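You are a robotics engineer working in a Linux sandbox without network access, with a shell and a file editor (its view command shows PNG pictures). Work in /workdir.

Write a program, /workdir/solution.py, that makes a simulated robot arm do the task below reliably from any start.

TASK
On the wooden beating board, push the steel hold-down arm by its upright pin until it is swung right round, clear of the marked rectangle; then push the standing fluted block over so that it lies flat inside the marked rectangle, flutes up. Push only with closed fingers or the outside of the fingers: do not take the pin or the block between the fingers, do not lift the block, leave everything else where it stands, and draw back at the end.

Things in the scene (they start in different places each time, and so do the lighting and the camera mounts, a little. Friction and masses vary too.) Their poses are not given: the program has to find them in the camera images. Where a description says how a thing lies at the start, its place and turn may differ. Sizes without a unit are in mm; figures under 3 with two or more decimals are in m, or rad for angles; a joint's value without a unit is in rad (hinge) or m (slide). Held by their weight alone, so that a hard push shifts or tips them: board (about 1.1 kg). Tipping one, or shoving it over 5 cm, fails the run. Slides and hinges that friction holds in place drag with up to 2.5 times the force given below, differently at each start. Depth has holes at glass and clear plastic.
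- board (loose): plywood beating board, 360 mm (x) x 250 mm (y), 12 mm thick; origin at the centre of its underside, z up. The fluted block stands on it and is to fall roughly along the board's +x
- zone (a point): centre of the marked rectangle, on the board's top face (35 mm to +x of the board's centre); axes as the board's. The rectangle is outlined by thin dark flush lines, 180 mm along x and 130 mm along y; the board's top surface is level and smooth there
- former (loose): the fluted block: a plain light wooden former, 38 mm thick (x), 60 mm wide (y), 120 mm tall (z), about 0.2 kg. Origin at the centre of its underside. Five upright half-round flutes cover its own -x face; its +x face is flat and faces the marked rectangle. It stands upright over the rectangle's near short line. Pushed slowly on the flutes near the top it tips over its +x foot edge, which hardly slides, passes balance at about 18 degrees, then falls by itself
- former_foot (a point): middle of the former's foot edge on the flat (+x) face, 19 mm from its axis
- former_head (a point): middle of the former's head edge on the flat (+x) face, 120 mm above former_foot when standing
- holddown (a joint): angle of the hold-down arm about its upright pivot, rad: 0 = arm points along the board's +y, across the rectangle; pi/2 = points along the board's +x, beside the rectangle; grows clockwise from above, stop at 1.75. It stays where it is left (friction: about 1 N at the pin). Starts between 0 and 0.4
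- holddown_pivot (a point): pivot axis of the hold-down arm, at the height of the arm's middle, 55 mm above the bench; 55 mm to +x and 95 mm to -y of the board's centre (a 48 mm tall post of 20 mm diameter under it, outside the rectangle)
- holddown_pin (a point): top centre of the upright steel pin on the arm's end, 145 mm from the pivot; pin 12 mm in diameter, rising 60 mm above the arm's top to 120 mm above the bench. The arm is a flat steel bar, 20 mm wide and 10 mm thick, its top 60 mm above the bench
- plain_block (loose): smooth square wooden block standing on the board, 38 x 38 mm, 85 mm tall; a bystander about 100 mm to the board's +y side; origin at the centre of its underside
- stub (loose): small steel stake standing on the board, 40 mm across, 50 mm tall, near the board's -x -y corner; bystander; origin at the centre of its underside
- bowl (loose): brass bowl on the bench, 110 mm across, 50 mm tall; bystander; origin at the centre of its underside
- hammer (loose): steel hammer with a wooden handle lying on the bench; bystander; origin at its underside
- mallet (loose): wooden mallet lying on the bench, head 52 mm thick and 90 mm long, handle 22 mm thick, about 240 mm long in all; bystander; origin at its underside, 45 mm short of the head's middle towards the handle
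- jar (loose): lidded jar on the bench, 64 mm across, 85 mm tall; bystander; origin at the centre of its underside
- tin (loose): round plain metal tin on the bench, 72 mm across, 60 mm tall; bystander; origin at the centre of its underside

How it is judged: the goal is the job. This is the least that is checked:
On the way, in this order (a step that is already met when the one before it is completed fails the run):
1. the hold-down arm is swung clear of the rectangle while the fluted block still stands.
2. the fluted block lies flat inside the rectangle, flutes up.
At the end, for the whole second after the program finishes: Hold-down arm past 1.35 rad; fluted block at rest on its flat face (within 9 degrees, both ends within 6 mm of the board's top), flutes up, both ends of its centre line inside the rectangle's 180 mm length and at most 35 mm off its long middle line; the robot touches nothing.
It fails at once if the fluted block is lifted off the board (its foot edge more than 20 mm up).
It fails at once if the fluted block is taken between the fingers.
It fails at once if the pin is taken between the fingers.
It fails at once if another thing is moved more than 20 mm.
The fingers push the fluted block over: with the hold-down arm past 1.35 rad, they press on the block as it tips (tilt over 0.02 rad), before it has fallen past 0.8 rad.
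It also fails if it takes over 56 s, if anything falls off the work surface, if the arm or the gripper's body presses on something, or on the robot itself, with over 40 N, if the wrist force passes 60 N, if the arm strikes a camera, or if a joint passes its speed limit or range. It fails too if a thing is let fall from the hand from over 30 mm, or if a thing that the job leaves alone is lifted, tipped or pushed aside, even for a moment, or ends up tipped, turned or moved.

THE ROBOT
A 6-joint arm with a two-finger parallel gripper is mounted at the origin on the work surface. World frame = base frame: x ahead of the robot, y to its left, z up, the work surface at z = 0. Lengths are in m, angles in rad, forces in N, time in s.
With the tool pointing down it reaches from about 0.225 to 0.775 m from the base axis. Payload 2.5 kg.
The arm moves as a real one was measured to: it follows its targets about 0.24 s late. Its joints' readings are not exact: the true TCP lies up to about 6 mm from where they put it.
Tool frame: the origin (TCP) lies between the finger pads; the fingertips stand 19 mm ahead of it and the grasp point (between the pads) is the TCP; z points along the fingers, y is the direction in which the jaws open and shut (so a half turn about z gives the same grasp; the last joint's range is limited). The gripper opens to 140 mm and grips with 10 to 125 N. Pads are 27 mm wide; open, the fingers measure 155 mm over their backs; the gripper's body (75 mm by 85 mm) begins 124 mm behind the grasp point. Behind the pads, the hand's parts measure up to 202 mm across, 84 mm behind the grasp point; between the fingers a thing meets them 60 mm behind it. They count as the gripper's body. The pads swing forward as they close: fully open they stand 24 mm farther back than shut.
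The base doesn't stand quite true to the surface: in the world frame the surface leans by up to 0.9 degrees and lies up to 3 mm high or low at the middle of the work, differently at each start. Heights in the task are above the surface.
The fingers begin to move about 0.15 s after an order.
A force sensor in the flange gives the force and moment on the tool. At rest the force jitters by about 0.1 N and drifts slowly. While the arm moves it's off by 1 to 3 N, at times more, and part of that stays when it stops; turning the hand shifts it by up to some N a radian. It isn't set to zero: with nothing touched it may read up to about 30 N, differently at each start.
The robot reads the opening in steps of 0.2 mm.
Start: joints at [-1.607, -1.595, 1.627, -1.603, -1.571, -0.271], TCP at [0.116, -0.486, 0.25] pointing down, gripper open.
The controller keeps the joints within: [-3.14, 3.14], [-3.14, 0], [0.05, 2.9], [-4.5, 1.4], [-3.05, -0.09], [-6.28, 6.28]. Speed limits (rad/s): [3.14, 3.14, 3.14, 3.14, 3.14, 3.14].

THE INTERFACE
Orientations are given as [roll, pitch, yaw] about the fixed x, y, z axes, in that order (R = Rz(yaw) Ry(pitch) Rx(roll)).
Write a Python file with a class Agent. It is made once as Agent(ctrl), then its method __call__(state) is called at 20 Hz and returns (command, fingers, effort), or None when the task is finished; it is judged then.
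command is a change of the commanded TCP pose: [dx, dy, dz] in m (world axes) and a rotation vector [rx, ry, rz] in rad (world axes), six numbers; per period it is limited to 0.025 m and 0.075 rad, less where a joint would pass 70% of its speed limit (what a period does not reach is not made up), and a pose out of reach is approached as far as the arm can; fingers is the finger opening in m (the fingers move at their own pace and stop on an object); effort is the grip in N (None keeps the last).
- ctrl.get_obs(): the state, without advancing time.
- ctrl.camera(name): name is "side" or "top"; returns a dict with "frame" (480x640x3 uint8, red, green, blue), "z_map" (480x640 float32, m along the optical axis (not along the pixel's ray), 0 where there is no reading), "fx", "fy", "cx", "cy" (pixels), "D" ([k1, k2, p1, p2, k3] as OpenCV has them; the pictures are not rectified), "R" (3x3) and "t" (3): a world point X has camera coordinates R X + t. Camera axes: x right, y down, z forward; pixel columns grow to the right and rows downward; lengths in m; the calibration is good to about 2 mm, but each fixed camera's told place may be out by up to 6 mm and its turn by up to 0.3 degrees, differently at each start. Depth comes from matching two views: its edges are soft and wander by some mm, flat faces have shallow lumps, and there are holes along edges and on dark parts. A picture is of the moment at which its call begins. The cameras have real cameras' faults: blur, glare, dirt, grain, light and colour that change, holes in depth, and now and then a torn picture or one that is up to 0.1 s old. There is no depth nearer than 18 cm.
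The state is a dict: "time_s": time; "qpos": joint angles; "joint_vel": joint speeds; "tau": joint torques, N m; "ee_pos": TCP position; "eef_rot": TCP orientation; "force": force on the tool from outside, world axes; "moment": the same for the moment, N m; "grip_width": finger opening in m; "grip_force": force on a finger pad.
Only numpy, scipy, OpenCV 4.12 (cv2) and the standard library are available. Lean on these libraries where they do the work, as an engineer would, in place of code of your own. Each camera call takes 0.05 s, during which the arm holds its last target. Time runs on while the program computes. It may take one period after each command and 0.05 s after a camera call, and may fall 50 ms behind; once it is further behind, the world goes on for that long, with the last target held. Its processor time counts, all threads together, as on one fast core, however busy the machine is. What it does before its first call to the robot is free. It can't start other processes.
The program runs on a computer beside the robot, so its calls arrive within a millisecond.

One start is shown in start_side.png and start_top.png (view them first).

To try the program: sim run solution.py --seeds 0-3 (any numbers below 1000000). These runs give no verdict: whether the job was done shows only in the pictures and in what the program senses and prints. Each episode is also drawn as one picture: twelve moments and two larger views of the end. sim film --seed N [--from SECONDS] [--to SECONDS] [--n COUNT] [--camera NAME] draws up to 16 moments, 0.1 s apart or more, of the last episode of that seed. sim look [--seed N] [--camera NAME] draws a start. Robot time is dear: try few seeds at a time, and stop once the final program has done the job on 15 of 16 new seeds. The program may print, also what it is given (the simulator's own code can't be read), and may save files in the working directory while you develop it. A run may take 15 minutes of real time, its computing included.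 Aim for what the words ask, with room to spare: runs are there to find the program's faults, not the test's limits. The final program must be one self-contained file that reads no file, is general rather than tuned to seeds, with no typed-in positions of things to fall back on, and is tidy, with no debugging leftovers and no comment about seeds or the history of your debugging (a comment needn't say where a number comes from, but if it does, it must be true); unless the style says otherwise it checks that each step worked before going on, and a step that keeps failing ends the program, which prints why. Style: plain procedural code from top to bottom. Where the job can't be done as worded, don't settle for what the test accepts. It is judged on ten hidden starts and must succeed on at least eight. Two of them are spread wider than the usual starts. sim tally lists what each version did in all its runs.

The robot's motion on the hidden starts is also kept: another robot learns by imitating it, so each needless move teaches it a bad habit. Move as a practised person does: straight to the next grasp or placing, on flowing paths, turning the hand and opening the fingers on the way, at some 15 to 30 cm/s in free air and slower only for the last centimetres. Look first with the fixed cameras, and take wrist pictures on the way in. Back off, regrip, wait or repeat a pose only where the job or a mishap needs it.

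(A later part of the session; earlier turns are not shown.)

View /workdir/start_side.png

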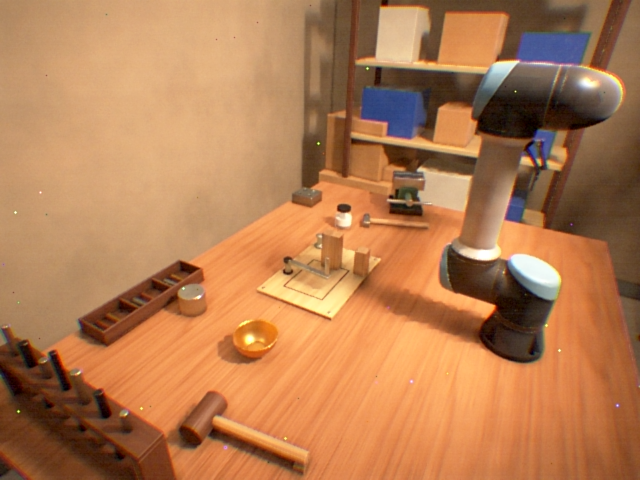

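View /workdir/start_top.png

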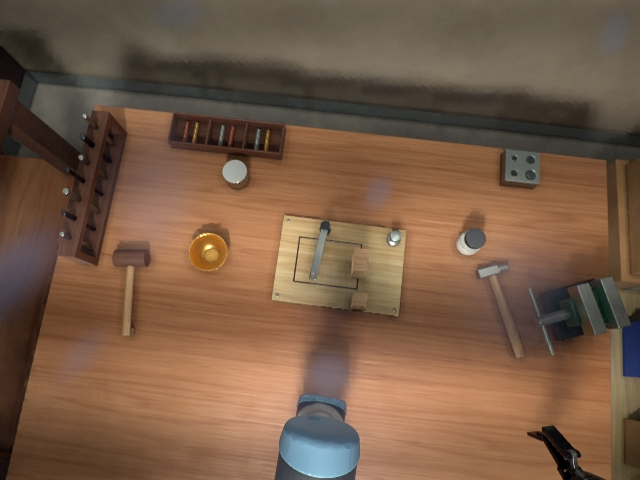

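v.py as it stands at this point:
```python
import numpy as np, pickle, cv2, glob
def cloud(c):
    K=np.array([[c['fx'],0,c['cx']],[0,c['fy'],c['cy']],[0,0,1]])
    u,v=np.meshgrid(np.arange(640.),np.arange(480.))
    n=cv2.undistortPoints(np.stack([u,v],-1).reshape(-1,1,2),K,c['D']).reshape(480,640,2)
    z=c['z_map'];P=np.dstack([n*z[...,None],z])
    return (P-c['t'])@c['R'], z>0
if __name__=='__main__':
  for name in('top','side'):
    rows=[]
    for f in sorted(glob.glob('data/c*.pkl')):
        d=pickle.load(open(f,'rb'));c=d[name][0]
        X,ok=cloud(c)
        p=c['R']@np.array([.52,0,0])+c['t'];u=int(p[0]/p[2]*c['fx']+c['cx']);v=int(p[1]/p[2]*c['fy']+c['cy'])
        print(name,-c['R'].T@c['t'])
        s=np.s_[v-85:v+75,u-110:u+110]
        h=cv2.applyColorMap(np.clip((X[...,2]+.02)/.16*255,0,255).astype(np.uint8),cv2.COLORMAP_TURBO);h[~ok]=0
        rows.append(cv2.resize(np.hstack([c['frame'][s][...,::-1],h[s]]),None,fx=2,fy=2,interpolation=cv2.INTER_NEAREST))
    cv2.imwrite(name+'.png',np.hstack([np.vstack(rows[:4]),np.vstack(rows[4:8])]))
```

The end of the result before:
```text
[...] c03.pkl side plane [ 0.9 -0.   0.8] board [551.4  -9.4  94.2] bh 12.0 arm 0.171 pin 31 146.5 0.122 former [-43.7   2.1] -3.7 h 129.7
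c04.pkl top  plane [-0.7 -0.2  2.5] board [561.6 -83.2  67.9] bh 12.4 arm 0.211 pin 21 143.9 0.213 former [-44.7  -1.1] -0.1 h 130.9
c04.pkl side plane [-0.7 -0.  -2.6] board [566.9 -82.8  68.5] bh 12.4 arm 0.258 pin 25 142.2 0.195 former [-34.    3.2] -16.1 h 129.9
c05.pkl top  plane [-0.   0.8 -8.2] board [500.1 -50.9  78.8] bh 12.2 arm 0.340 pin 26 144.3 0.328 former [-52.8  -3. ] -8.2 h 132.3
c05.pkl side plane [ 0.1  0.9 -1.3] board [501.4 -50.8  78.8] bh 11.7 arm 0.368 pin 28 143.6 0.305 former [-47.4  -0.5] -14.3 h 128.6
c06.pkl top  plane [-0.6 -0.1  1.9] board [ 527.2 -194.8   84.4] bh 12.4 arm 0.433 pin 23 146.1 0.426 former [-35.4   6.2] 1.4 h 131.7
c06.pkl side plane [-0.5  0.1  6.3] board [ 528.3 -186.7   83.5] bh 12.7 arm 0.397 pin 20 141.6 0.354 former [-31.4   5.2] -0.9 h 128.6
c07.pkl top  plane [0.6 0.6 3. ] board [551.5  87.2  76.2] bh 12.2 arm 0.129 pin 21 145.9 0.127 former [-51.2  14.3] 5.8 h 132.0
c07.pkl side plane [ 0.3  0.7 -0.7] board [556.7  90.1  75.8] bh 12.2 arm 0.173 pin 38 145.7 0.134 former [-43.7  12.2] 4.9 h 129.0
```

```bash
cd /workdir; cat > solution.py <<'E'
"""Swing the hold-down arm clear, then push the fluted block over into the rectangle.

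Both pushes are made with the flat back of the shut fingers, hand pointing down.
Board coordinates are x, y along the board's axes from its centre, and height above the bench.
"""
import cv2
import numpy as np
from scipy.optimize import least_squares
from scipy.spatial.transform import Rotation
from scipy.special import expit

# The scene (m, rad).
BOARD_HALF = np.array([0.180, 0.125])
BOARD_TOP = 0.012
ZONE_X = (-0.055, 0.125)
ZONE_OFF_LINE = 0.035
PIVOT = np.array([0.055, -0.095])
PIN_CIRCLE = 0.145
PIN_RADIUS = 0.006
ARM_GOAL = 1.58                 # beside the rectangle, short of the stop at 1.75
ARM_CLEAR = 1.42                # the 1.35 asked for, plus room for measuring error
BLOCK_THICK, BLOCK_WIDE, BLOCK_TALL = 0.038, 0.060, 0.120

# The hand (m, N). Heights are those of the fingertips above the bench.
TIP_AHEAD = 0.019
FINGER_BACK = 0.010             # from the tool axis to the back of a shut finger
GRIP = 30.0
PIN_PUSH_HEIGHT = 0.086
BLOCK_PUSH_HEIGHT = 0.110
TRAVEL_HEIGHT = 0.175
REST_HEIGHT = 0.230
STAND_OFF = 0.020               # gap to a thing as the fingers come down behind it
TIP_STROKE = 0.055              # leans the block some 30 degrees, well past its balance

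# Motion (m, rad, s).
PERIOD = 0.05
FREE_SPEED, NEAR_SPEED, SWING_SPEED, TOUCH_SPEED = 0.28, 0.15, 0.13, 0.055
ACCELERATION = 0.6
TURN_RATE = 1.3
TRIES = 3


class Failure(Exception):
    """A step that cannot be completed; the text says why."""


# ---------------------------------------------------------------- seeing

def turn(angle):
    c, s = np.cos(angle), np.sin(angle)
    return np.array([[c, -s], [s, c]])


def to_local(xy, pose):
    return (xy - pose[:2]) @ turn(pose[2])


def outside(xy, half):
    """How far points lie outside a centred rectangle (negative inside it)."""
    return (np.abs(xy) - half).max(axis=1)


def pixel_rays(shot):
    """World direction of every pixel, scaled to unit depth."""
    rows, cols = shot["z_map"].shape
    matrix = np.array([[shot["fx"], 0, shot["cx"]], [0, shot["fy"], shot["cy"]], [0, 0, 1]])
    pixels = np.mgrid[:cols, :rows].T.reshape(-1, 1, 2).astype(np.float32)
    flat = cv2.undistortPoints(pixels, matrix, np.asarray(shot["D"]))
    return cv2.convertPointsToHomogeneous(flat)[:, 0] @ shot["R"]


def bench_height(plane, xy):
    return xy @ plane[:2] + plane[2]


def fit_bench(points):
    """Plane z = a x + b y + c of the bench, shedding what stands on it round by round."""
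    points = points[::5]
    design = np.c_[points[:, :2], np.ones(len(points))]
    plane = np.array([0.0, 0.0, np.median(points[:, 2])])
    for below, above in ((0.02, 0.01), (0.01, 0.005), (0.008, 0.004), (0.005, 0.004), (0.004, 0.004)):
        error = points[:, 2] - design @ plane
        keep = (error > -below) & (error < above)
        plane = np.linalg.lstsq(design[keep], points[keep, 2], rcond=None)[0]
    return plane


def open_view(ctrl, name):
    """Take the median of three depth pictures; keep the pixels on the bench within reach."""
    shots = [ctrl.camera(name) for _ in range(3)]
    a, b, c = (shot["z_map"].ravel() for shot in shots)
    depth = np.maximum(np.minimum(a, b), np.minimum(np.maximum(a, b), c))
    eye = -shots[0]["R"].T @ shots[0]["t"]
    rays = pixel_rays(shots[0])
    points = eye + rays * depth[:, None]
    x, y, z = points.T
    keep = (depth > 0) & (x > 0.15) & (x < 0.9) & (np.abs(y) < 0.55) & (z > -0.04) & (z < 0.2)
    points = points[keep]
    plane = fit_bench(points)
    points[:, 2] -= bench_height(plane, points[:, :2])
    return {"name": name, "eye": eye, "rays": rays, "plane": plane, "points": points}


def largest_patch(mask):
    outlines = cv2.findContours(mask, cv2.RETR_EXTERNAL, cv2.CHAIN_APPROX_NONE)[0]
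    return max(outlines, key=cv2.contourArea)[:, 0, ::-1] if outlines else None


def enclosing_pose(xy):
    """Centre and long-side heading of the smallest rectangle round the points, and its sides."""
    centre, (first, second), degrees = cv2.minAreaRect(xy.astype(np.float32))
    heading = np.radians(degrees) + (np.pi / 2 if first < second else 0.0)
    return np.array([*centre, heading]), max(first, second), min(first, second)


def rough_board(points):
    """Pose of the largest broad raised patch, up to a half turn."""
    cell = 0.005
    corner = points[:, :2].min(axis=0)
    index = tuple(((points[:, :2] - corner) / cell).astype(int).T)
    total = np.zeros((index[0].max() + 1, index[1].max() + 1))
    count = np.zeros_like(total)
    np.add.at(total, index, np.clip(points[:, 2], -0.01, 1.2 * BOARD_TOP))
    np.add.at(count, index, 1.0)
    height = cv2.blur(total, (5, 5)) / (cv2.blur(count, (5, 5)) + 1e-6)
    raised = (height > BOARD_TOP / 2).astype(np.uint8)
    raised = cv2.morphologyEx(raised, cv2.MORPH_CLOSE, np.ones((3, 3), np.uint8))
    disc = cv2.getStructuringElement(cv2.MORPH_ELLIPSE, (25, 25))
    outline = largest_patch(cv2.morphologyEx(raised, cv2.MORPH_OPEN, disc))
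    if outline is None:
        raise Failure("no board in the top picture")
    return enclosing_pose(corner + (outline + 0.5) * cell)[0]


def fit_board(points, pose):
    """Fit the board's outline to the step in height along its edges."""
    low = points[points[:, 2] < BOARD_TOP + 0.010]
    for band, softness in ((0.030, 0.005), (0.015, 0.002)):
        rim = low[np.abs(outside(to_local(low[:, :2], pose), BOARD_HALF)) < band]
        if len(rim) < 300:
            raise Failure("the board's edges are not in view")
        raised = np.clip(rim[:, 2] / BOARD_TOP, -0.3, 1.3)
        fit = least_squares(
            lambda p: expit(-outside(to_local(rim[:, :2], p), BOARD_HALF) / softness) - raised,
            pose, x_scale=[0.01, 0.01, 0.05], ftol=1e-4)
        pose = fit.x
    if np.sqrt(np.mean(fit.fun ** 2)) > 0.4:
        raise Failure("the board's outline does not fit the picture")
    return pose


def on_board(points, pose):
    """Board coordinates of the points that stand above the board."""
    points = points[points[:, 2] > BOARD_TOP + 0.015]
    local = np.c_[to_local(points[:, :2], pose), points[:, 2]]
    return local[outside(local[:, :2], BOARD_HALF) < 0.04]


def glance(ctrl, view):
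    """What stands on the board now, from one new picture."""
    depth = ctrl.camera(view["name"])["z_map"].ravel()
    points = view["eye"] + view["rays"] * depth[:, None]
    points[:, 2] -= bench_height(view["plane"], points[:, :2])
    return on_board(points[(depth > 0) & (points[:, 2] < 0.15)], view["board"])


def arm_angle(things):
    """Angle of the hold-down arm from its bar and pin, or None if it is not seen."""
    x, y = (things[:, :2] - PIVOT).T
    radius, angle, height = np.hypot(x, y), np.arctan2(x, y), things[:, 2]
    in_range = (angle > -0.2) & (angle < 1.95)
    bar = in_range & (np.abs(height - 0.060) < 0.008) & (radius > 0.06) & (radius < 0.15)
    if bar.sum() < 20:
        return None
    along_bar = np.median(angle[bar])
    pin = (np.abs(height - 0.10) < 0.025) & (np.abs(radius - PIN_CIRCLE) < 0.015)
    pin &= np.abs(angle - along_bar) < 0.15
    return float(np.median(angle[pin]) if pin.sum() >= 8 else along_bar)


def standing_block(things):
    """Centre of the standing block's top face, or None if it does not stand there."""
    near_line = outside(things[:, :2] - [ZONE_X[0], 0.0], np.array([0.060, 0.075])) < 0
    top = things[near_line & (np.abs(things[:, 2] - BOARD_TOP - BLOCK_TALL) < 0.012), :2]
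    if len(top) < 50:
        return None
    return np.percentile(top, [5, 95], axis=0).mean(axis=0)


def lying_block(things):
    """Both ends of the lying block's centre line, or None if it does not lie flat."""
    cell = 0.003
    level = np.abs(things[:, 2] - BOARD_TOP - BLOCK_THICK + 0.002) < 0.007
    face = things[level & (np.abs(things[:, 1]) < 0.08), :2]
    corner = -BOARD_HALF - 0.05
    mask = np.zeros(np.ceil(-2 * corner / cell).astype(int), np.uint8)
    mask[tuple(((face - corner) / cell).astype(int).T)] = 1
    mask = cv2.morphologyEx(mask, cv2.MORPH_CLOSE, np.ones((3, 3), np.uint8))
    outline = largest_patch(cv2.morphologyEx(mask, cv2.MORPH_OPEN, np.ones((6, 6), np.uint8)))
    if outline is None:
        return None
    pose, length, width = enclosing_pose(corner + (outline + 0.5) * cell)
    if abs(length - BLOCK_TALL) > 0.025 or abs(width - BLOCK_WIDE) > 0.02:
        return None
    return pose[:2] + np.outer([-0.5, 0.5], BLOCK_TALL * turn(pose[2])[:, 0])


def survey(ctrl):
    """Find the board, the arm's angle and the block. Returns these and the side view."""
    top, side = open_view(ctrl, "top"), open_view(ctrl, "side")
    pose = fit_board(top["points"], rough_board(top["points"]))
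    things = on_board(top["points"], pose)
    tall = things[things[:, 2] > BOARD_TOP + BLOCK_TALL - 0.012]
    if len(tall) and np.median(tall[:, 0]) > 0:     # the block stands on the board's -x half
        pose[2] += np.pi
        things = on_board(top["points"], pose)
    angle, block = arm_angle(things), standing_block(things)
    if angle is None or block is None:
        raise Failure("the hold-down arm or the standing block is not seen")
    side["board"] = fit_board(side["points"], pose)
    # The cameras' mounting errors are independent, so the hand goes by their mean.
    board = {"pose": (pose + side["board"]) / 2, "plane": (top["plane"] + side["plane"]) / 2}
    return board, angle, block, side


# ---------------------------------------------------------------- moving
# A waypoint is [x, y, fingertip height, heading, speed] in board coordinates;
# the heading is the way the pushing finger's back faces.

def waypoint(board, hand, speed):
    """The commanded hand pose [x, y, z, yaw] as a waypoint."""
    height = hand[2] - TIP_AHEAD - bench_height(board["plane"], hand[:2])
    heading = hand[3] + np.pi / 2 - board["pose"][2]
    heading = (heading + 1.25 * np.pi) % (2 * np.pi) - 1.25 * np.pi
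    return np.array([*to_local(hand[:2], board["pose"]), height, heading, speed])


def rounded(corners, radii):
    """A dense path through the waypoints, each inner corner rounded within its radius."""
    corners = np.array(corners, float)
    t = np.linspace(0, 1, 30)[:, None]
    path = [corners[:1]]
    for before, corner, after, radius in zip(corners, corners[1:], corners[2:], radii):
        ends = []
        for other in (path[-1][-1], after):
            reach = np.linalg.norm((other - corner)[:3]) + 1e-9
            ends.append(corner + (other - corner) * min(radius / reach, 0.95))
        path.append(np.linspace(path[-1][-1], ends[0], 60)[1:-1])
        path.append((1 - t) ** 2 * ends[0] + 2 * t * (1 - t) * corner + t ** 2 * ends[1])
    path.append(np.linspace(path[-1][-1], corners[-1], 60)[1:])
    return np.vstack(path)


def follow(board, hand, path, first_speed=0.0, last_speed=0.0):
    """Yield the commands that take the hand along a path; keeps `hand` up to date."""
    step = np.linalg.norm(np.diff(path[:, :3], axis=0), axis=1) + 1e-9
    speed = path[:, 4].copy()
    speed[1:] = np.minimum(speed[1:], TURN_RATE * step / (np.abs(np.diff(path[:, 3])) + 1e-12))
    speed[0], speed[-1] = first_speed, last_speed
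    gain = 2 * ACCELERATION * np.r_[0, np.cumsum(step)]
    rising = np.minimum.accumulate(speed ** 2 - gain) + gain
    falling = np.minimum.accumulate((speed ** 2 + gain)[::-1])[::-1] - gain
    speed = np.sqrt(np.maximum(np.minimum(rising, falling), 1e-6))
    times = np.r_[0, np.cumsum(2 * step / (speed[1:] + speed[:-1]))]

    xy = board["pose"][:2] + path[:, :2] @ turn(board["pose"][2]).T
    z = bench_height(board["plane"], xy) + path[:, 2] + TIP_AHEAD
    poses = np.c_[xy, z, hand[3] + path[:, 3] - path[0, 3]]
    for moment in np.linspace(0, times[-1], int(np.ceil(times[-1] / PERIOD)) + 1)[1:]:
        target = np.array([np.interp(moment, times, column) for column in poses.T])
        change = target - hand
        hand[:] = target
        yield np.array([*change[:3], 0.0, 0.0, change[3]])


def behind_pin(angle, gap, height, speed):
    """Waypoint with the finger square to the pin's circle, `gap` short of a pin at `angle`."""
    xy = PIVOT + turn(-angle) @ [-(PIN_RADIUS + FINGER_BACK + gap), PIN_CIRCLE]
    return np.array([*xy, height, -angle, speed])


def swing_path(start, angle):
    """Down behind the pin, then round the pivot with the hand turning along."""
    approach = rounded([start,
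                        behind_pin(angle, STAND_OFF, TRAVEL_HEIGHT + 0.01, NEAR_SPEED),
                        behind_pin(angle, STAND_OFF, PIN_PUSH_HEIGHT, 1.5 * TOUCH_SPEED),
                        behind_pin(angle, 0.0, PIN_PUSH_HEIGHT, TOUCH_SPEED)], [0.05, 0.018])
    angles = np.linspace(angle, ARM_GOAL, 80)[1:]
    speeds = np.interp(angles - angle, [0.05, 0.25], [TOUCH_SPEED, SWING_SPEED])
    return np.vstack([approach] + [behind_pin(a, 0.0, PIN_PUSH_HEIGHT, v) for a, v in zip(angles, speeds)])


def behind_block(block, gap, height, speed):
    """Waypoint with the finger facing the flutes, `gap` short of them."""
    return np.array([block[0] - BLOCK_THICK / 2 - FINGER_BACK - gap, block[1], height, 0.0, speed])


def crossing_path(start, block):
    """Off the pin, over the block and down behind its flutes."""
    clear = start.copy()
    clear[:2] -= STAND_OFF * turn(start[3])[:, 0]
    clear[2], clear[4] = TRAVEL_HEIGHT, FREE_SPEED
    return rounded([start, clear,
                    behind_block(block, STAND_OFF, TRAVEL_HEIGHT + 0.005, FREE_SPEED),
                    behind_block(block, STAND_OFF, BLOCK_PUSH_HEIGHT, TOUCH_SPEED),
                    behind_block(block, STAND_OFF / 2, BLOCK_PUSH_HEIGHT, TOUCH_SPEED)],
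                   [0.05, 0.035, 0.010])


def tipping_path(start, block):
    """Slowly through the block's balance, then up and back out of the way."""
    return rounded([start,
                    behind_block(block, -TIP_STROKE - 0.004, BLOCK_PUSH_HEIGHT, TOUCH_SPEED),
                    behind_block(block, -TIP_STROKE + 0.008, BLOCK_PUSH_HEIGHT + 0.025, FREE_SPEED),
                    behind_block(block, STAND_OFF, REST_HEIGHT, FREE_SPEED)], [0.008, 0.015])


def settle(ctrl, hand):
    """Hold until the lagging arm has come to its target."""
    for _ in range(20):
        if np.linalg.norm(ctrl.get_obs()["ee_pos"] - hand[:3]) < 0.003:
            return
        yield np.zeros(6)


# ---------------------------------------------------------------- the job

def do_job(ctrl):
    state = ctrl.get_obs()
    tool_x = Rotation.from_euler("xyz", state["eef_rot"]).apply([1.0, 0.0, 0.0])
    hand = np.array([*state["ee_pos"], np.arctan2(tool_x[1], tool_x[0])])

    board, angle, block, side = survey(ctrl)
    print(f"arm at {angle:.2f} rad, block at {np.round(1000 * block)} mm")

    yield from follow(board, hand, swing_path(waypoint(board, hand, FREE_SPEED), angle))
    yield from follow(board, hand, crossing_path(waypoint(board, hand, NEAR_SPEED), block),
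                      last_speed=TOUCH_SPEED)
    things = glance(ctrl, side)
    print("arm", arm_angle(things), standing_block(things))
    yield from follow(board, hand, tipping_path(waypoint(board, hand, TOUCH_SPEED), block),
                      first_speed=TOUCH_SPEED)
    yield from settle(ctrl, hand)
    things = glance(ctrl, side)
    print("end", arm_angle(things), standing_block(things), lying_block(things))


class Agent:
    def __init__(self, ctrl):
        self.commands = do_job(ctrl)

    def __call__(self, state):
        try:
            return next(self.commands), 0.0, GRIP
        except StopIteration:
            return None
        except Failure as failure:
            print("stopped:", failure)
            return None
E
cat > off.py <<'E'
import pickle,glob,time,numpy as np,solution as S
class C:
    def __init__(s,d): s.d=d;s.i=0
    def camera(s,n): s.i+=1; return s.d[n][s.i%3]
for f in sorted(glob.glob('data/c*.pkl')):
    c=C(pickle.load(open(f,'rb')));t=time.process_time()
    b,a,bl,side=S.survey(c);t1=time.process_time();th=S.glance(c,side);r=S.arm_angle(th),S.standing_block(th),S.lying_block(th)
    print(f,np.round(b['pose'],4),round(a,3),bl.round(4),r,'%.2f %.3f'%(t1-t,time.process_time()-t1))
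hand=np.array([.116,-.486,.25,-1.336]);n=0
for p in (lambda:S.swing_path(S.waypoint(b,hand,.28),a),lambda:S.crossing_path(S.waypoint(b,hand,.15),bl),lambda:S.tipping_path(S.waypoint(b,hand,.055),bl)):
    for cmd in S.follow(b,hand,p()):
        n+=1
        if n%3==0: print(n,(S.waypoint(b,hand,0)[:4]*1000).round(),round(np.linalg.norm(cmd[:3])*20,3),round(cmd[5]*20,2))
E
OMP_NUM_THREADS=1 python3 off.py
```

```text
data/c00.pkl [ 0.5752 -0.1207  1.1329] 0.184 [-0.0431  0.0113] (0.18213847404046804, array([-0.04235836,  0.00796665]), None) 0.13 0.008
data/c01.pkl [ 0.5616 -0.0419  1.9685] 0.043 [-0.0474 -0.0028] (-0.0090077157768956, array([-0.04494171, -0.00424403]), None) 0.13 0.008
data/c02.pkl [ 0.5751 -0.1128  1.2125] 0.2 [-0.0495  0.006 ] (0.21333031483321735, array([-0.0424993 ,  0.00887055]), None) 0.11 0.008
data/c03.pkl [ 0.5513 -0.012   1.6445] 0.11 [-0.0502  0.0025] (0.11659283752482681, array([-0.04996138,  0.00021627]), None) 0.11 0.008
data/c04.pkl [ 0.5642 -0.083   1.1903] 0.213 [-0.0446 -0.001 ] (0.20272840961132796, array([-0.03775505, -0.00116591]), None) 0.11 0.008
data/c05.pkl [ 0.5008 -0.0506  1.3754] 0.326 [-0.0533 -0.003 ] (0.3034122621857213, array([-0.0504977 , -0.00091573]), None) 0.11 0.008
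data/c06.pkl [ 0.5278 -0.1904  1.4658] 0.425 [-0.0369  0.0043] (0.3515588054872927, array([-0.03283827,  0.00460099]), None) 0.11 0.008
data/c07.pkl [0.5541 0.0886 1.3262] 0.128 [-0.0508  0.0136] (0.14321978558958248, array([-0.04493543,  0.01216342]), None) 0.11 0.008
3 [ -655.   283.   238. -1080.] 0.06 0.08
6 [ -638.   277.   237. -1056.] 0.161 0.21
9 [ -606.   267.   234. -1012.] 0.253 0.33
12 [-568.  254.  231. -961.] 0.263 0.34
15 [-532.  242.  229. -910.] 0.256 0.33
18 [-496.  230.  226. -861.] 0.249 0.32
21 [-461.  219.  223. -813.] 0.243 0.32
24 [-427.  208.  221. -767.] 0.236 0.31
27 [-394.  197.  218. -721.] 0.23 0.3
30 [-362.  186.  216. -677.] 0.224 0.29
33 [-331.  176.  213. -634.] 0.219 0.28
36 [-300.  165.  211. -592.] 0.213 0.28
39 [-270.  156.  209. -551.] 0.207 0.27
42 [-241.  146.  206. -511.] 0.202 0.26
45 [-213.  137.  204. -473.] 0.197 0.26
48 [-186.  127.  202. -435.] 0.192 0.25
51 [-159.  119.  200. -398.] 0.187 0.24
54 [-133.  110.  198. -362.] 0.182 0.24
57 [-107.  102.  196. -327.] 0.177 0.23
60 [ -83.   93.  194. -293.] 0.173 0.22
63 [ -59.   85.  192. -260.] 0.168 0.22
66 [ -35.   78.  191. -228.] 0.163 0.21
69 [ -12.   70.  189. -197.] 0.159 0.21
72 [  10.   63.  185. -167.] 0.154 0.19
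75 [  27.   57.  172. -143.] 0.143 0.14
78 [  36.   54.  154. -131.] 0.131 0.05
81 [  38.   53.  136. -128.] 0.118 0.01
84 [  38.   53.  119. -128.] 0.107 0.0
87 [  38.   53.  105. -128.] 0.097 0.0
90 [  41.   53.   92. -128.] 0.084 -0.0
93 [  50.   52.   86. -128.] 0.067 0.0
96 [  59.   51.   86. -138.] 0.055 -0.2
99 [  68.   50.   86. -196.] 0.059 -0.4
102 [  79.   49.   86. -273.] 0.085 -0.58
105 [  95.   45.   86. -386.] 0.124 -0.85
108 [ 113.   39.   86. -519.] 0.13 -0.89
111 [ 130.   30.   86. -653.] 0.13 -0.89
114 [ 146.   19.   86. -786.] 0.13 -0.89
117 [ 161.    6.   86. -919.] 0.13 -0.89
120 [  173.    -9.    86. -1053.] 0.13 -0.89
123 [  183.   -26.    86. -1186.] 0.13 -0.89
126 [  191.   -43.    86. -1320.] 0.13 -0.89
129 [  197.   -62.    86. -1453.] 0.13 -0.89
132 [  200.   -77.    86. -1558.] 0.076 -0.52
135 [  200.   -80.    87. -1580.] 0.016 0.0
138 [  200.   -78.    98. -1580.] 0.104 0.0
141 [  200.   -72.   121. -1580.] 0.191 0.0
144 [  195.   -64.   153. -1552.] 0.236 0.38
147 [  166.   -52.   174. -1399.] 0.267 1.28
150 [  129.   -43.   176. -1205.] 0.252 1.29
153 [   92.   -34.   177. -1012.] 0.252 1.29
156 [  56.  -25.  177. -818.] 0.252 1.29
159 [  19.  -16.  178. -625.] 0.252 1.29
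162 [ -18.   -7.  179. -432.] 0.252 1.29
165 [ -54.    2.  179. -239.] 0.252 1.29
168 [-90.  11. 172. -51.] 0.26 1.18
171 [-100.   14.  144.    0.] 0.177 0.05
174 [-100.   14.  125.    0.] 0.11 0.0
177 [-98.  14. 113.   0.] 0.068 0.0
180 [-91.  14. 110.   0.] 0.044 0.0
183 [-87.  14. 110.   0.] 0.041 0.0
186 [-79.  14. 110.   0.] 0.054 0.0
189 [-71.  14. 110.   0.] 0.054 0.0
192 [-62.  14. 110.   0.] 0.054 0.0
195 [-54.  14. 110.   0.] 0.054 0.0
198 [-46.  14. 110.   0.] 0.054 0.0
201 [-38.  14. 110.   0.] 0.054 0.0
204 [-30.  14. 110.   0.] 0.054 0.0
207 [-23.  14. 114.   0.] 0.07 0.0
210 [-32.  14. 132.   0.] 0.16 0.0
213 [-50.  14. 159.   0.] 0.246 0.0
216 [-73.  14. 192.   0.] 0.247 0.0
219 [-89.  14. 215.   0.] 0.16 0.0
222 [-98.  14. 228.   0.] 0.072 0.0
```

```bash
cd /workdir; mkdir -p logs; cat > wrap.py <<'E'

import pickle as _pk, os as _os
class _C:
    def __init__(s,c): s.c=c; s.shots=[]
    def get_obs(s): return s.c.get_obs()
    def camera(s,n):
        t=s.c.get_obs()['time_s']; r=s.c.camera(n); s.shots.append((t,n,r)); return r
_A=Agent
class Agent:
    def __init__(s,ctrl):
        s.c=_C(ctrl); s.a=_A(s.c); s.log=[]; s.done=None
    def __call__(s,st):
        if s.done is None:
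            r=s.a(st); s.log.append((s.c.get_obs(),r))
            if r is not None: return r
            s.done=0; print('finished at',st['time_s'])
        s.done+=1
        if s.done<26: return np.array([-.012,-.014,0,0,0,0]),0.,30
        if s.done<32: return np.zeros(6),0.,30
        end={n:[s.c.c.camera(n) for _ in range(3)] for n in('top','side')}
        k=len(_os.listdir('/workdir/logs'))
        _pk.dump(dict(log=s.log,shots=s.c.shots,end=end),open('/workdir/logs/r%03d.pkl'%k,'wb')); print('log',k)
E
cat solution.py wrap.py > dev.py; sim run dev.py --seeds 0-0; ls pics
```

```text
seed 0: ran (14.31 s, 0.06 s of it while the program computed)
  peaks (forces smoothed over 0.04 s; joint_speed as a share of its limit): {'wrist_N': 3.7, 'joint_speed': 0.54}
  printed:
    arm at 0.19 rad, block at [-42.  11.] mm
    arm 1.6000659517160982 [-0.05704136  0.01333228]
    end 1.5968849136955827 None [[ 0.106   0.0215]
     [-0.014   0.0215]]
    finished at 11.1083
    log 0
seed 0 drawn, picture: /workdir/pics/film_9_0.png
1 run
film_9_0.png
```

View /workdir/pics/film_9_0.png

```bash
cd /workdir; sim film --seed 0 --from 4 --to 11 --n 16 --camera side
```

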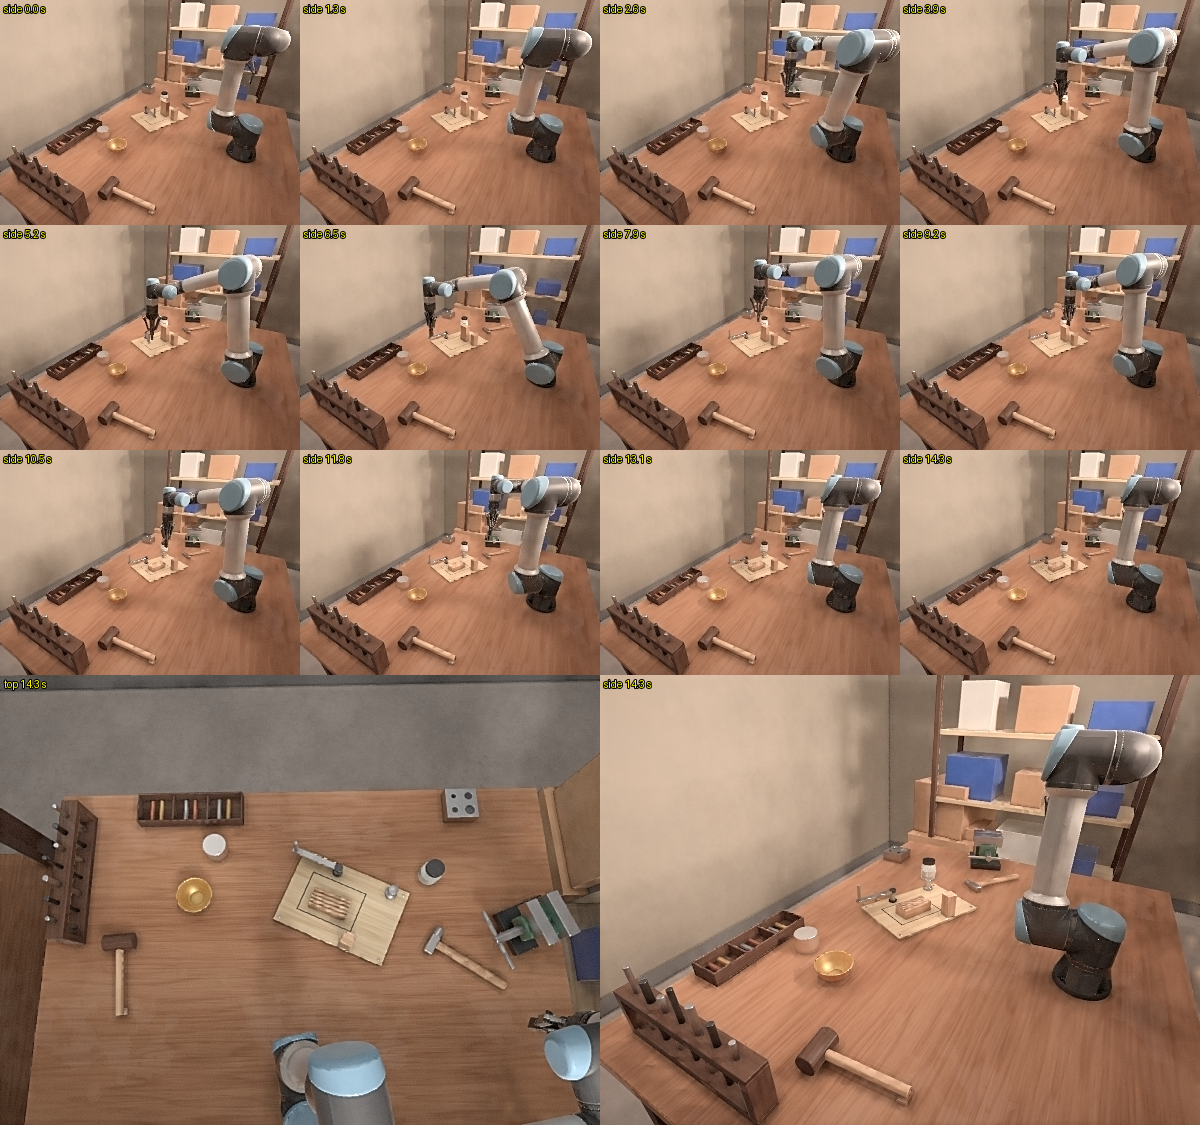

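```text
picture: /workdir/pics/part_0_0.png
```

View /workdir/pics/part_0_0.png

```bash
cd /workdir; cat > tr.py <<'E'
import pickle,sys,numpy as np,solution as S
d=pickle.load(open('logs/r%03d.pkl'%int(sys.argv[1]),'rb'))
class C:
    def __init__(s,sh): s.sh=list(sh)
    def camera(s,n): return s.sh.pop(0)[2]
b,a,bl,side=S.survey(C(d['shots']))
cmd=d['log'][0][0]['ee_pos'].copy();f0=d['log'][0][0]['force']
L=lambda p:np.r_[S.to_local(p[:2],b['pose']),p[2]-.019-S.bench_height(b['plane'],p[:2])]*1000
for i,(s,r) in enumerate(d['log']):
    if r is not None: cmd+=r[0][:3]
    if i%3==0: print('%.2f'%s['time_s'],L(cmd).round(),L(s['ee_pos']).round(),'yaw %.2f'%s['eef_rot'][2],(s['force']-f0).round(1),round(s['grip_width'],4),round(s['grip_force'],1),s['qpos'][2].round(2))
E
python3 tr.py 0
```

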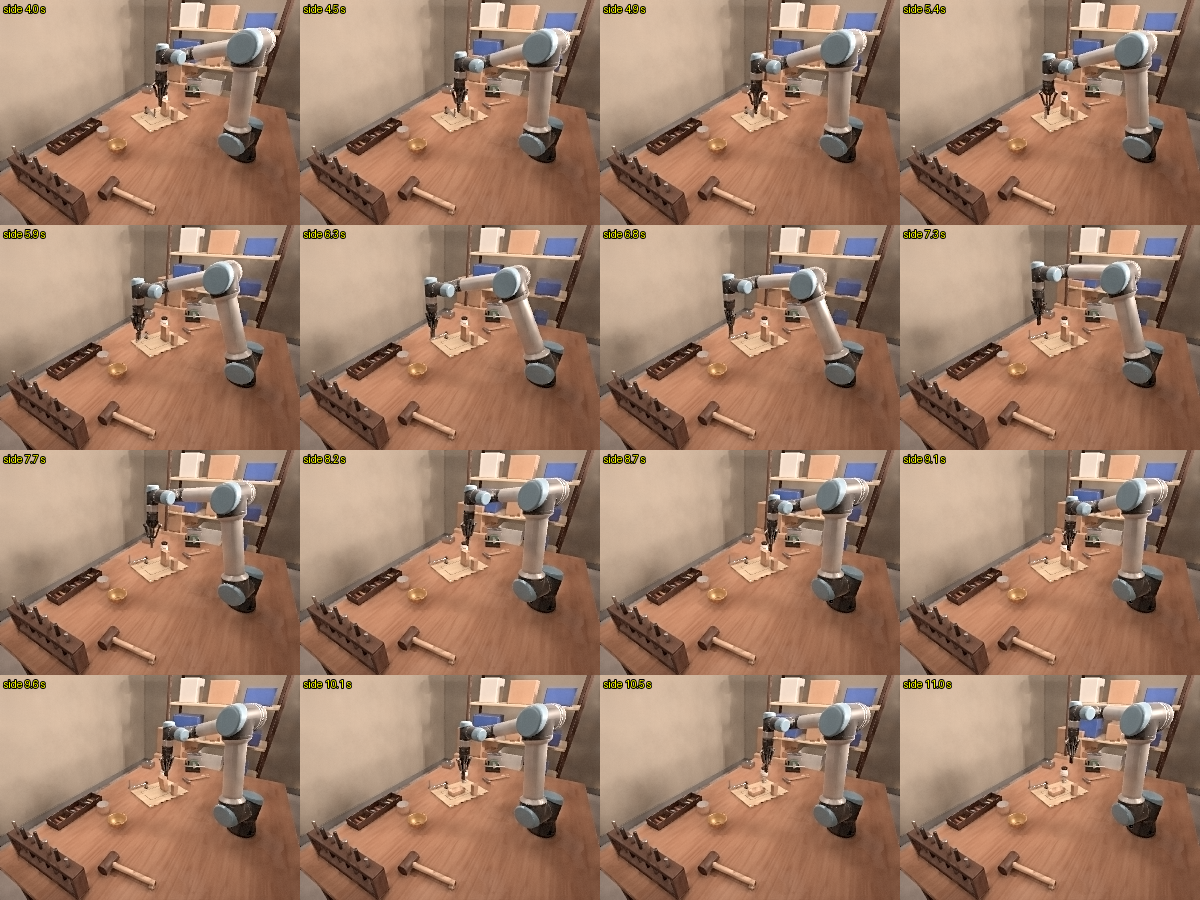

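```text
0.36 [-522.  262.  235.] [-524.  263.  235.] yaw -1.34 [0. 0. 0.] 0.14 0.0 1.63
0.51 [-513.  258.  234.] [-524.  262.  235.] yaw -1.34 [-0.7  0.5 -0.6] 0.14 0.0 1.63
0.66 [-490.  250.  232.] [-519.  261.  234.] yaw -1.33 [-1.3  0.5 -0.1] 0.1051 0.0 1.64
0.81 [-455.  237.  229.] [-506.  256.  233.] yaw -1.31 [-1.9 -0.7 -0.3] 0.0676 0.0 1.65
0.96 [-419.  224.  226.] [-482.  247.  231.] yaw -1.28 [-2.2  0.2 -0.8] 0.0301 0.0 1.69
1.11 [-383.  211.  222.] [-450.  234.  228.] yaw -1.24 [-1.4  1.2 -1.2] 0.0002 0.0 1.72
1.26 [-349.  199.  219.] [-415.  221.  225.] yaw -1.20 [-2.1  1.   0.1] 0.0 0.0 1.76
1.41 [-316.  186.  217.] [-381.  209.  222.] yaw -1.16 [-2.4  2.  -0.7] 0.0 0.0 1.79
1.56 [-284.  175.  214.] [-347.  196.  219.] yaw -1.11 [-4.1  1.4 -0.3] 0.0 0.0 1.81
1.71 [-253.  163.  211.] [-314.  184.  216.] yaw -1.07 [-2.8  1.  -0.4] 0.0 0.0 1.83
1.86 [-223.  152.  208.] [-282.  173.  214.] yaw -1.03 [-3.3 -0.  -0.5] 0.0 0.0 1.83
2.01 [-193.  142.  206.] [-251.  162.  211.] yaw -0.99 [-4.4  0.4  0. ] 0.0 0.0 1.84
2.16 [-165.  131.  203.] [-221.  151.  208.] yaw -0.96 [-5.   1.  -0.9] 0.0 0.0 1.84
2.31 [-138.  121.  201.] [-192.  140.  206.] yaw -0.92 [-4.4  1.   0.6] 0.0 0.0 1.83
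2.46 [-111.  112.  199.] [-164.  130.  203.] yaw -0.88 [-5.4  0.6 -1. ] 0.0 0.0 1.82
2.61 [-86. 102. 197.] [-136.  120.  201.] yaw -0.85 [-5.5 -0.2 -0.5] 0.0 0.0 1.81
2.76 [-61.  93. 194.] [-110.  110.  199.] yaw -0.82 [-5.   1.4 -1.3] 0.0 0.0 1.79
2.91 [-37.  85. 192.] [-84. 101. 197.] yaw -0.78 [-5.7 -0.9 -0.5] 0.0 0.0 1.77
3.06 [-13.  76. 190.] [-60.  92. 194.] yaw -0.75 [-5.8  0.1 -0. ] 0.0 0.0 1.75
3.21 [  9.  68. 188.] [-36.  83. 192.] yaw -0.72 [-7.4 -0.8 -0.7] 0.0 0.0 1.72
3.36 [ 29.  61. 179.] [-12.  75. 190.] yaw -0.69 [-8.2 -1.6 -0.6] 0.0 0.0 1.7
3.51 [ 41.  56. 163.] [ 10.  67. 185.] yaw -0.67 [-6.8  0.3 -0.8] 0.0 0.0 1.67
3.66 [ 46.  54. 144.] [ 27.  60. 175.] yaw -0.64 [-7.7 -0.8 -0.3] 0.0 0.0 1.67
3.81 [ 46.  54. 127.] [ 39.  57. 160.] yaw -0.63 [-7.4 -0.8 -0.7] 0.0 0.0 1.68
3.96 [ 46.  54. 111.] [ 44.  55. 142.] yaw -0.62 [-8.  -0.1  0.1] 0.0 0.0 1.7
4.11 [47. 54. 97.] [ 46.  54. 126.] yaw -0.62 [-7.3 -0.7  0.5] 0.0 0.0 1.73
4.26 [55. 53. 88.] [ 46.  54. 110.] yaw -0.62 [-7.  -1.6 -0.1] 0.0 0.0 1.76
4.41 [64. 51. 86.] [50. 53. 98.] yaw -0.62 [-8.6  0.1 -0.7] 0.0 0.0 1.78
4.56 [72. 50. 86.] [57. 52. 90.] yaw -0.62 [-7.6  0.1 -1.1] 0.0 0.0 1.78
4.71 [82. 48. 86.] [65. 51. 87.] yaw -0.64 [-7.8 -1.   0.6] 0.0 0.0 1.77
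4.86 [95. 45. 86.] [73. 50. 87.] yaw -0.68 [-9.2 -2.8 -0.6] -0.0 0.9 1.76
5.01 [113.  39.  86.] [84. 48. 86.] yaw -0.75 [-9.  -1.   1.2] -0.0 1.0 1.75
5.16 [130.  30.  86.] [98. 44. 86.] yaw -0.85 [-10.6  -0.4  -0.4] -0.0 1.0 1.72
5.31 [146.  19.  86.] [115.  37.  86.] yaw -0.97 [-6.7  0.6 -1.1] -0.0 1.0 1.68
5.46 [161.   6.  86.] [131.  28.  86.] yaw -1.10 [-6.9  1.8  0.2] -0.0 1.0 1.64
5.61 [173.  -9.  86.] [147.  17.  86.] yaw -1.23 [-4.6  3.   0.7] -0.0 1.0 1.59
5.76 [183. -26.  86.] [161.   4.  86.] yaw -1.37 [-3.2  2.5  0. ] -0.0 1.0 1.53
5.91 [191. -43.  86.] [173. -11.  86.] yaw -1.50 [-0.9  2.1  1.2] -0.0 1.0 1.47
6.06 [197. -62.  86.] [183. -28.  86.] yaw -1.63 [1.3 2.3 0.8] -0.0 1.0 1.4
6.21 [200. -77.  86.] [191. -46.  86.] yaw -1.77 [1.3 0.  1.3] -0.0 1.0 1.33
6.36 [200. -80.  87.] [196. -63.  86.] yaw -1.89 [ 3.4 -1.4  1.8] -0.0 0.9 1.26
6.51 [200. -78.  98.] [199. -74.  86.] yaw -1.97 [ 2.4 -3.1  0.7] -0.0 0.9 1.22
6.66 [200. -72. 121.] [200. -77.  90.] yaw -2.00 [ 6.4 -1.6 -1.5] -0.0 0.1 1.2
6.81 [195. -64. 153.] [200. -76. 104.] yaw -2.01 [ 6.2 -3.4 -1.9] -0.0 0.0 1.18
6.96 [166. -52. 174.] [199. -71. 128.] yaw -2.00 [ 5.6 -2.5 -1.2] -0.0 0.0 1.15
7.11 [130. -43. 176.] [186. -62. 154.] yaw -1.93 [ 5.5 -0.4  0.5] -0.0 0.0 1.15
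7.26 [ 95. -35. 177.] [159. -53. 169.] yaw -1.79 [ 4.   0.7 -0. ] -0.0 0.0 1.2
7.41 [ 59. -26. 177.] [126. -44. 175.] yaw -1.61 [ 2.1  1.3 -0.1] -0.0 0.0 1.27
7.56 [ 23. -17. 178.] [ 91. -35. 177.] yaw -1.42 [ 1.3  1.6 -0.3] -0.0 0.0 1.34
7.71 [-12.  -8. 179.] [ 55. -26. 178.] yaw -1.23 [-1.8  2.4 -0.8] -0.0 0.0 1.4
7.86 [-48.   0. 179.] [ 19. -17. 178.] yaw -1.04 [-2.3  1.2  1. ] -0.0 0.0 1.45
8.01 [-83.   9. 171.] [-16.  -9. 179.] yaw -0.85 [-5.8  0.4 -0.8] -0.0 0.0 1.5
8.16 [-91.  11. 143.] [-51.  -0. 177.] yaw -0.66 [-8.2 -0.7  0.3] -0.0 0.0 1.55
8.31 [-91.  11. 124.] [-77.   6. 162.] yaw -0.52 [-10.   -1.8   0.5] -0.0 0.0 1.61
8.46 [-89.  11. 113.] [-87.   9. 142.] yaw -0.46 [-9.4 -1.7 -0.1] 0.0 0.0 1.66
8.61 [-81.  11. 110.] [-89.  10. 125.] yaw -0.44 [-9.8 -2.7 -1.1] -0.0 0.0 1.69
8.81 [-73.  11. 110.] [-85.  11. 114.] yaw -0.44 [-9.6 -1.7 -0.5] -0.0 0.0 1.71
8.96 [-65.  11. 110.] [-79.  11. 111.] yaw -0.44 [-10.2  -3.1  -0.2] -0.0 0.0 1.72
9.11 [-57.  11. 110.] [-72.  11. 110.] yaw -0.44 [-10.1  -2.4  -0.8] -0.0 0.0 1.72
9.26 [-49.  11. 110.] [-64.  11. 110.] yaw -0.44 [-10.3  -2.7   1.4] -0.0 0.4 1.72
9.41 [-41.  11. 110.] [-56.  11. 110.] yaw -0.43 [-10.9  -2.6   0.6] -0.0 0.3 1.71
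9.56 [-32.  11. 110.] [-48.  11. 110.] yaw -0.43 [-9.9 -2.1 -0.1] -0.0 0.1 1.71
9.71 [-24.  11. 110.] [-40.  11. 110.] yaw -0.43 [-10.   -2.3  -1. ] -0.0 0.0 1.71
9.86 [-16.  11. 111.] [-32.  11. 110.] yaw -0.43 [-10.5  -1.8  -0.2] -0.0 0.0 1.7
10.01 [-19.  11. 125.] [-24.  11. 110.] yaw -0.43 [-10.6  -1.6  -1.6] -0.0 0.0 1.7
10.16 [-34.  11. 149.] [-19.  11. 116.] yaw -0.43 [-9.3 -0.6 -1.5] -0.0 0.0 1.68
10.31 [-57.  11. 181.] [-25.  11. 131.] yaw -0.43 [-9.5 -1.7 -1.1] -0.0 0.0 1.66
10.46 [-76.  11. 208.] [-40.  10. 155.] yaw -0.43 [-8.7 -0.8 -2. ] -0.0 0.0 1.62
10.61 [-87.  11. 225.] [-59.  10. 183.] yaw -0.43 [-8.8 -2.5 -0.4] -0.0 0.0 1.57
10.76 [-91.  11. 230.] [-75.  10. 207.] yaw -0.44 [-10.9  -2.5   1. ] -0.0 0.0 1.52
10.91 [-91.  11. 230.] [-85.  10. 221.] yaw -0.44 [-8.4 -1.9 -0.6] -0.0 0.0 1.49
11.06 [-91.  11. 230.] [-89.  11. 227.] yaw -0.44 [-9.2 -2.  -0.3] -0.0 0.0 1.48
```

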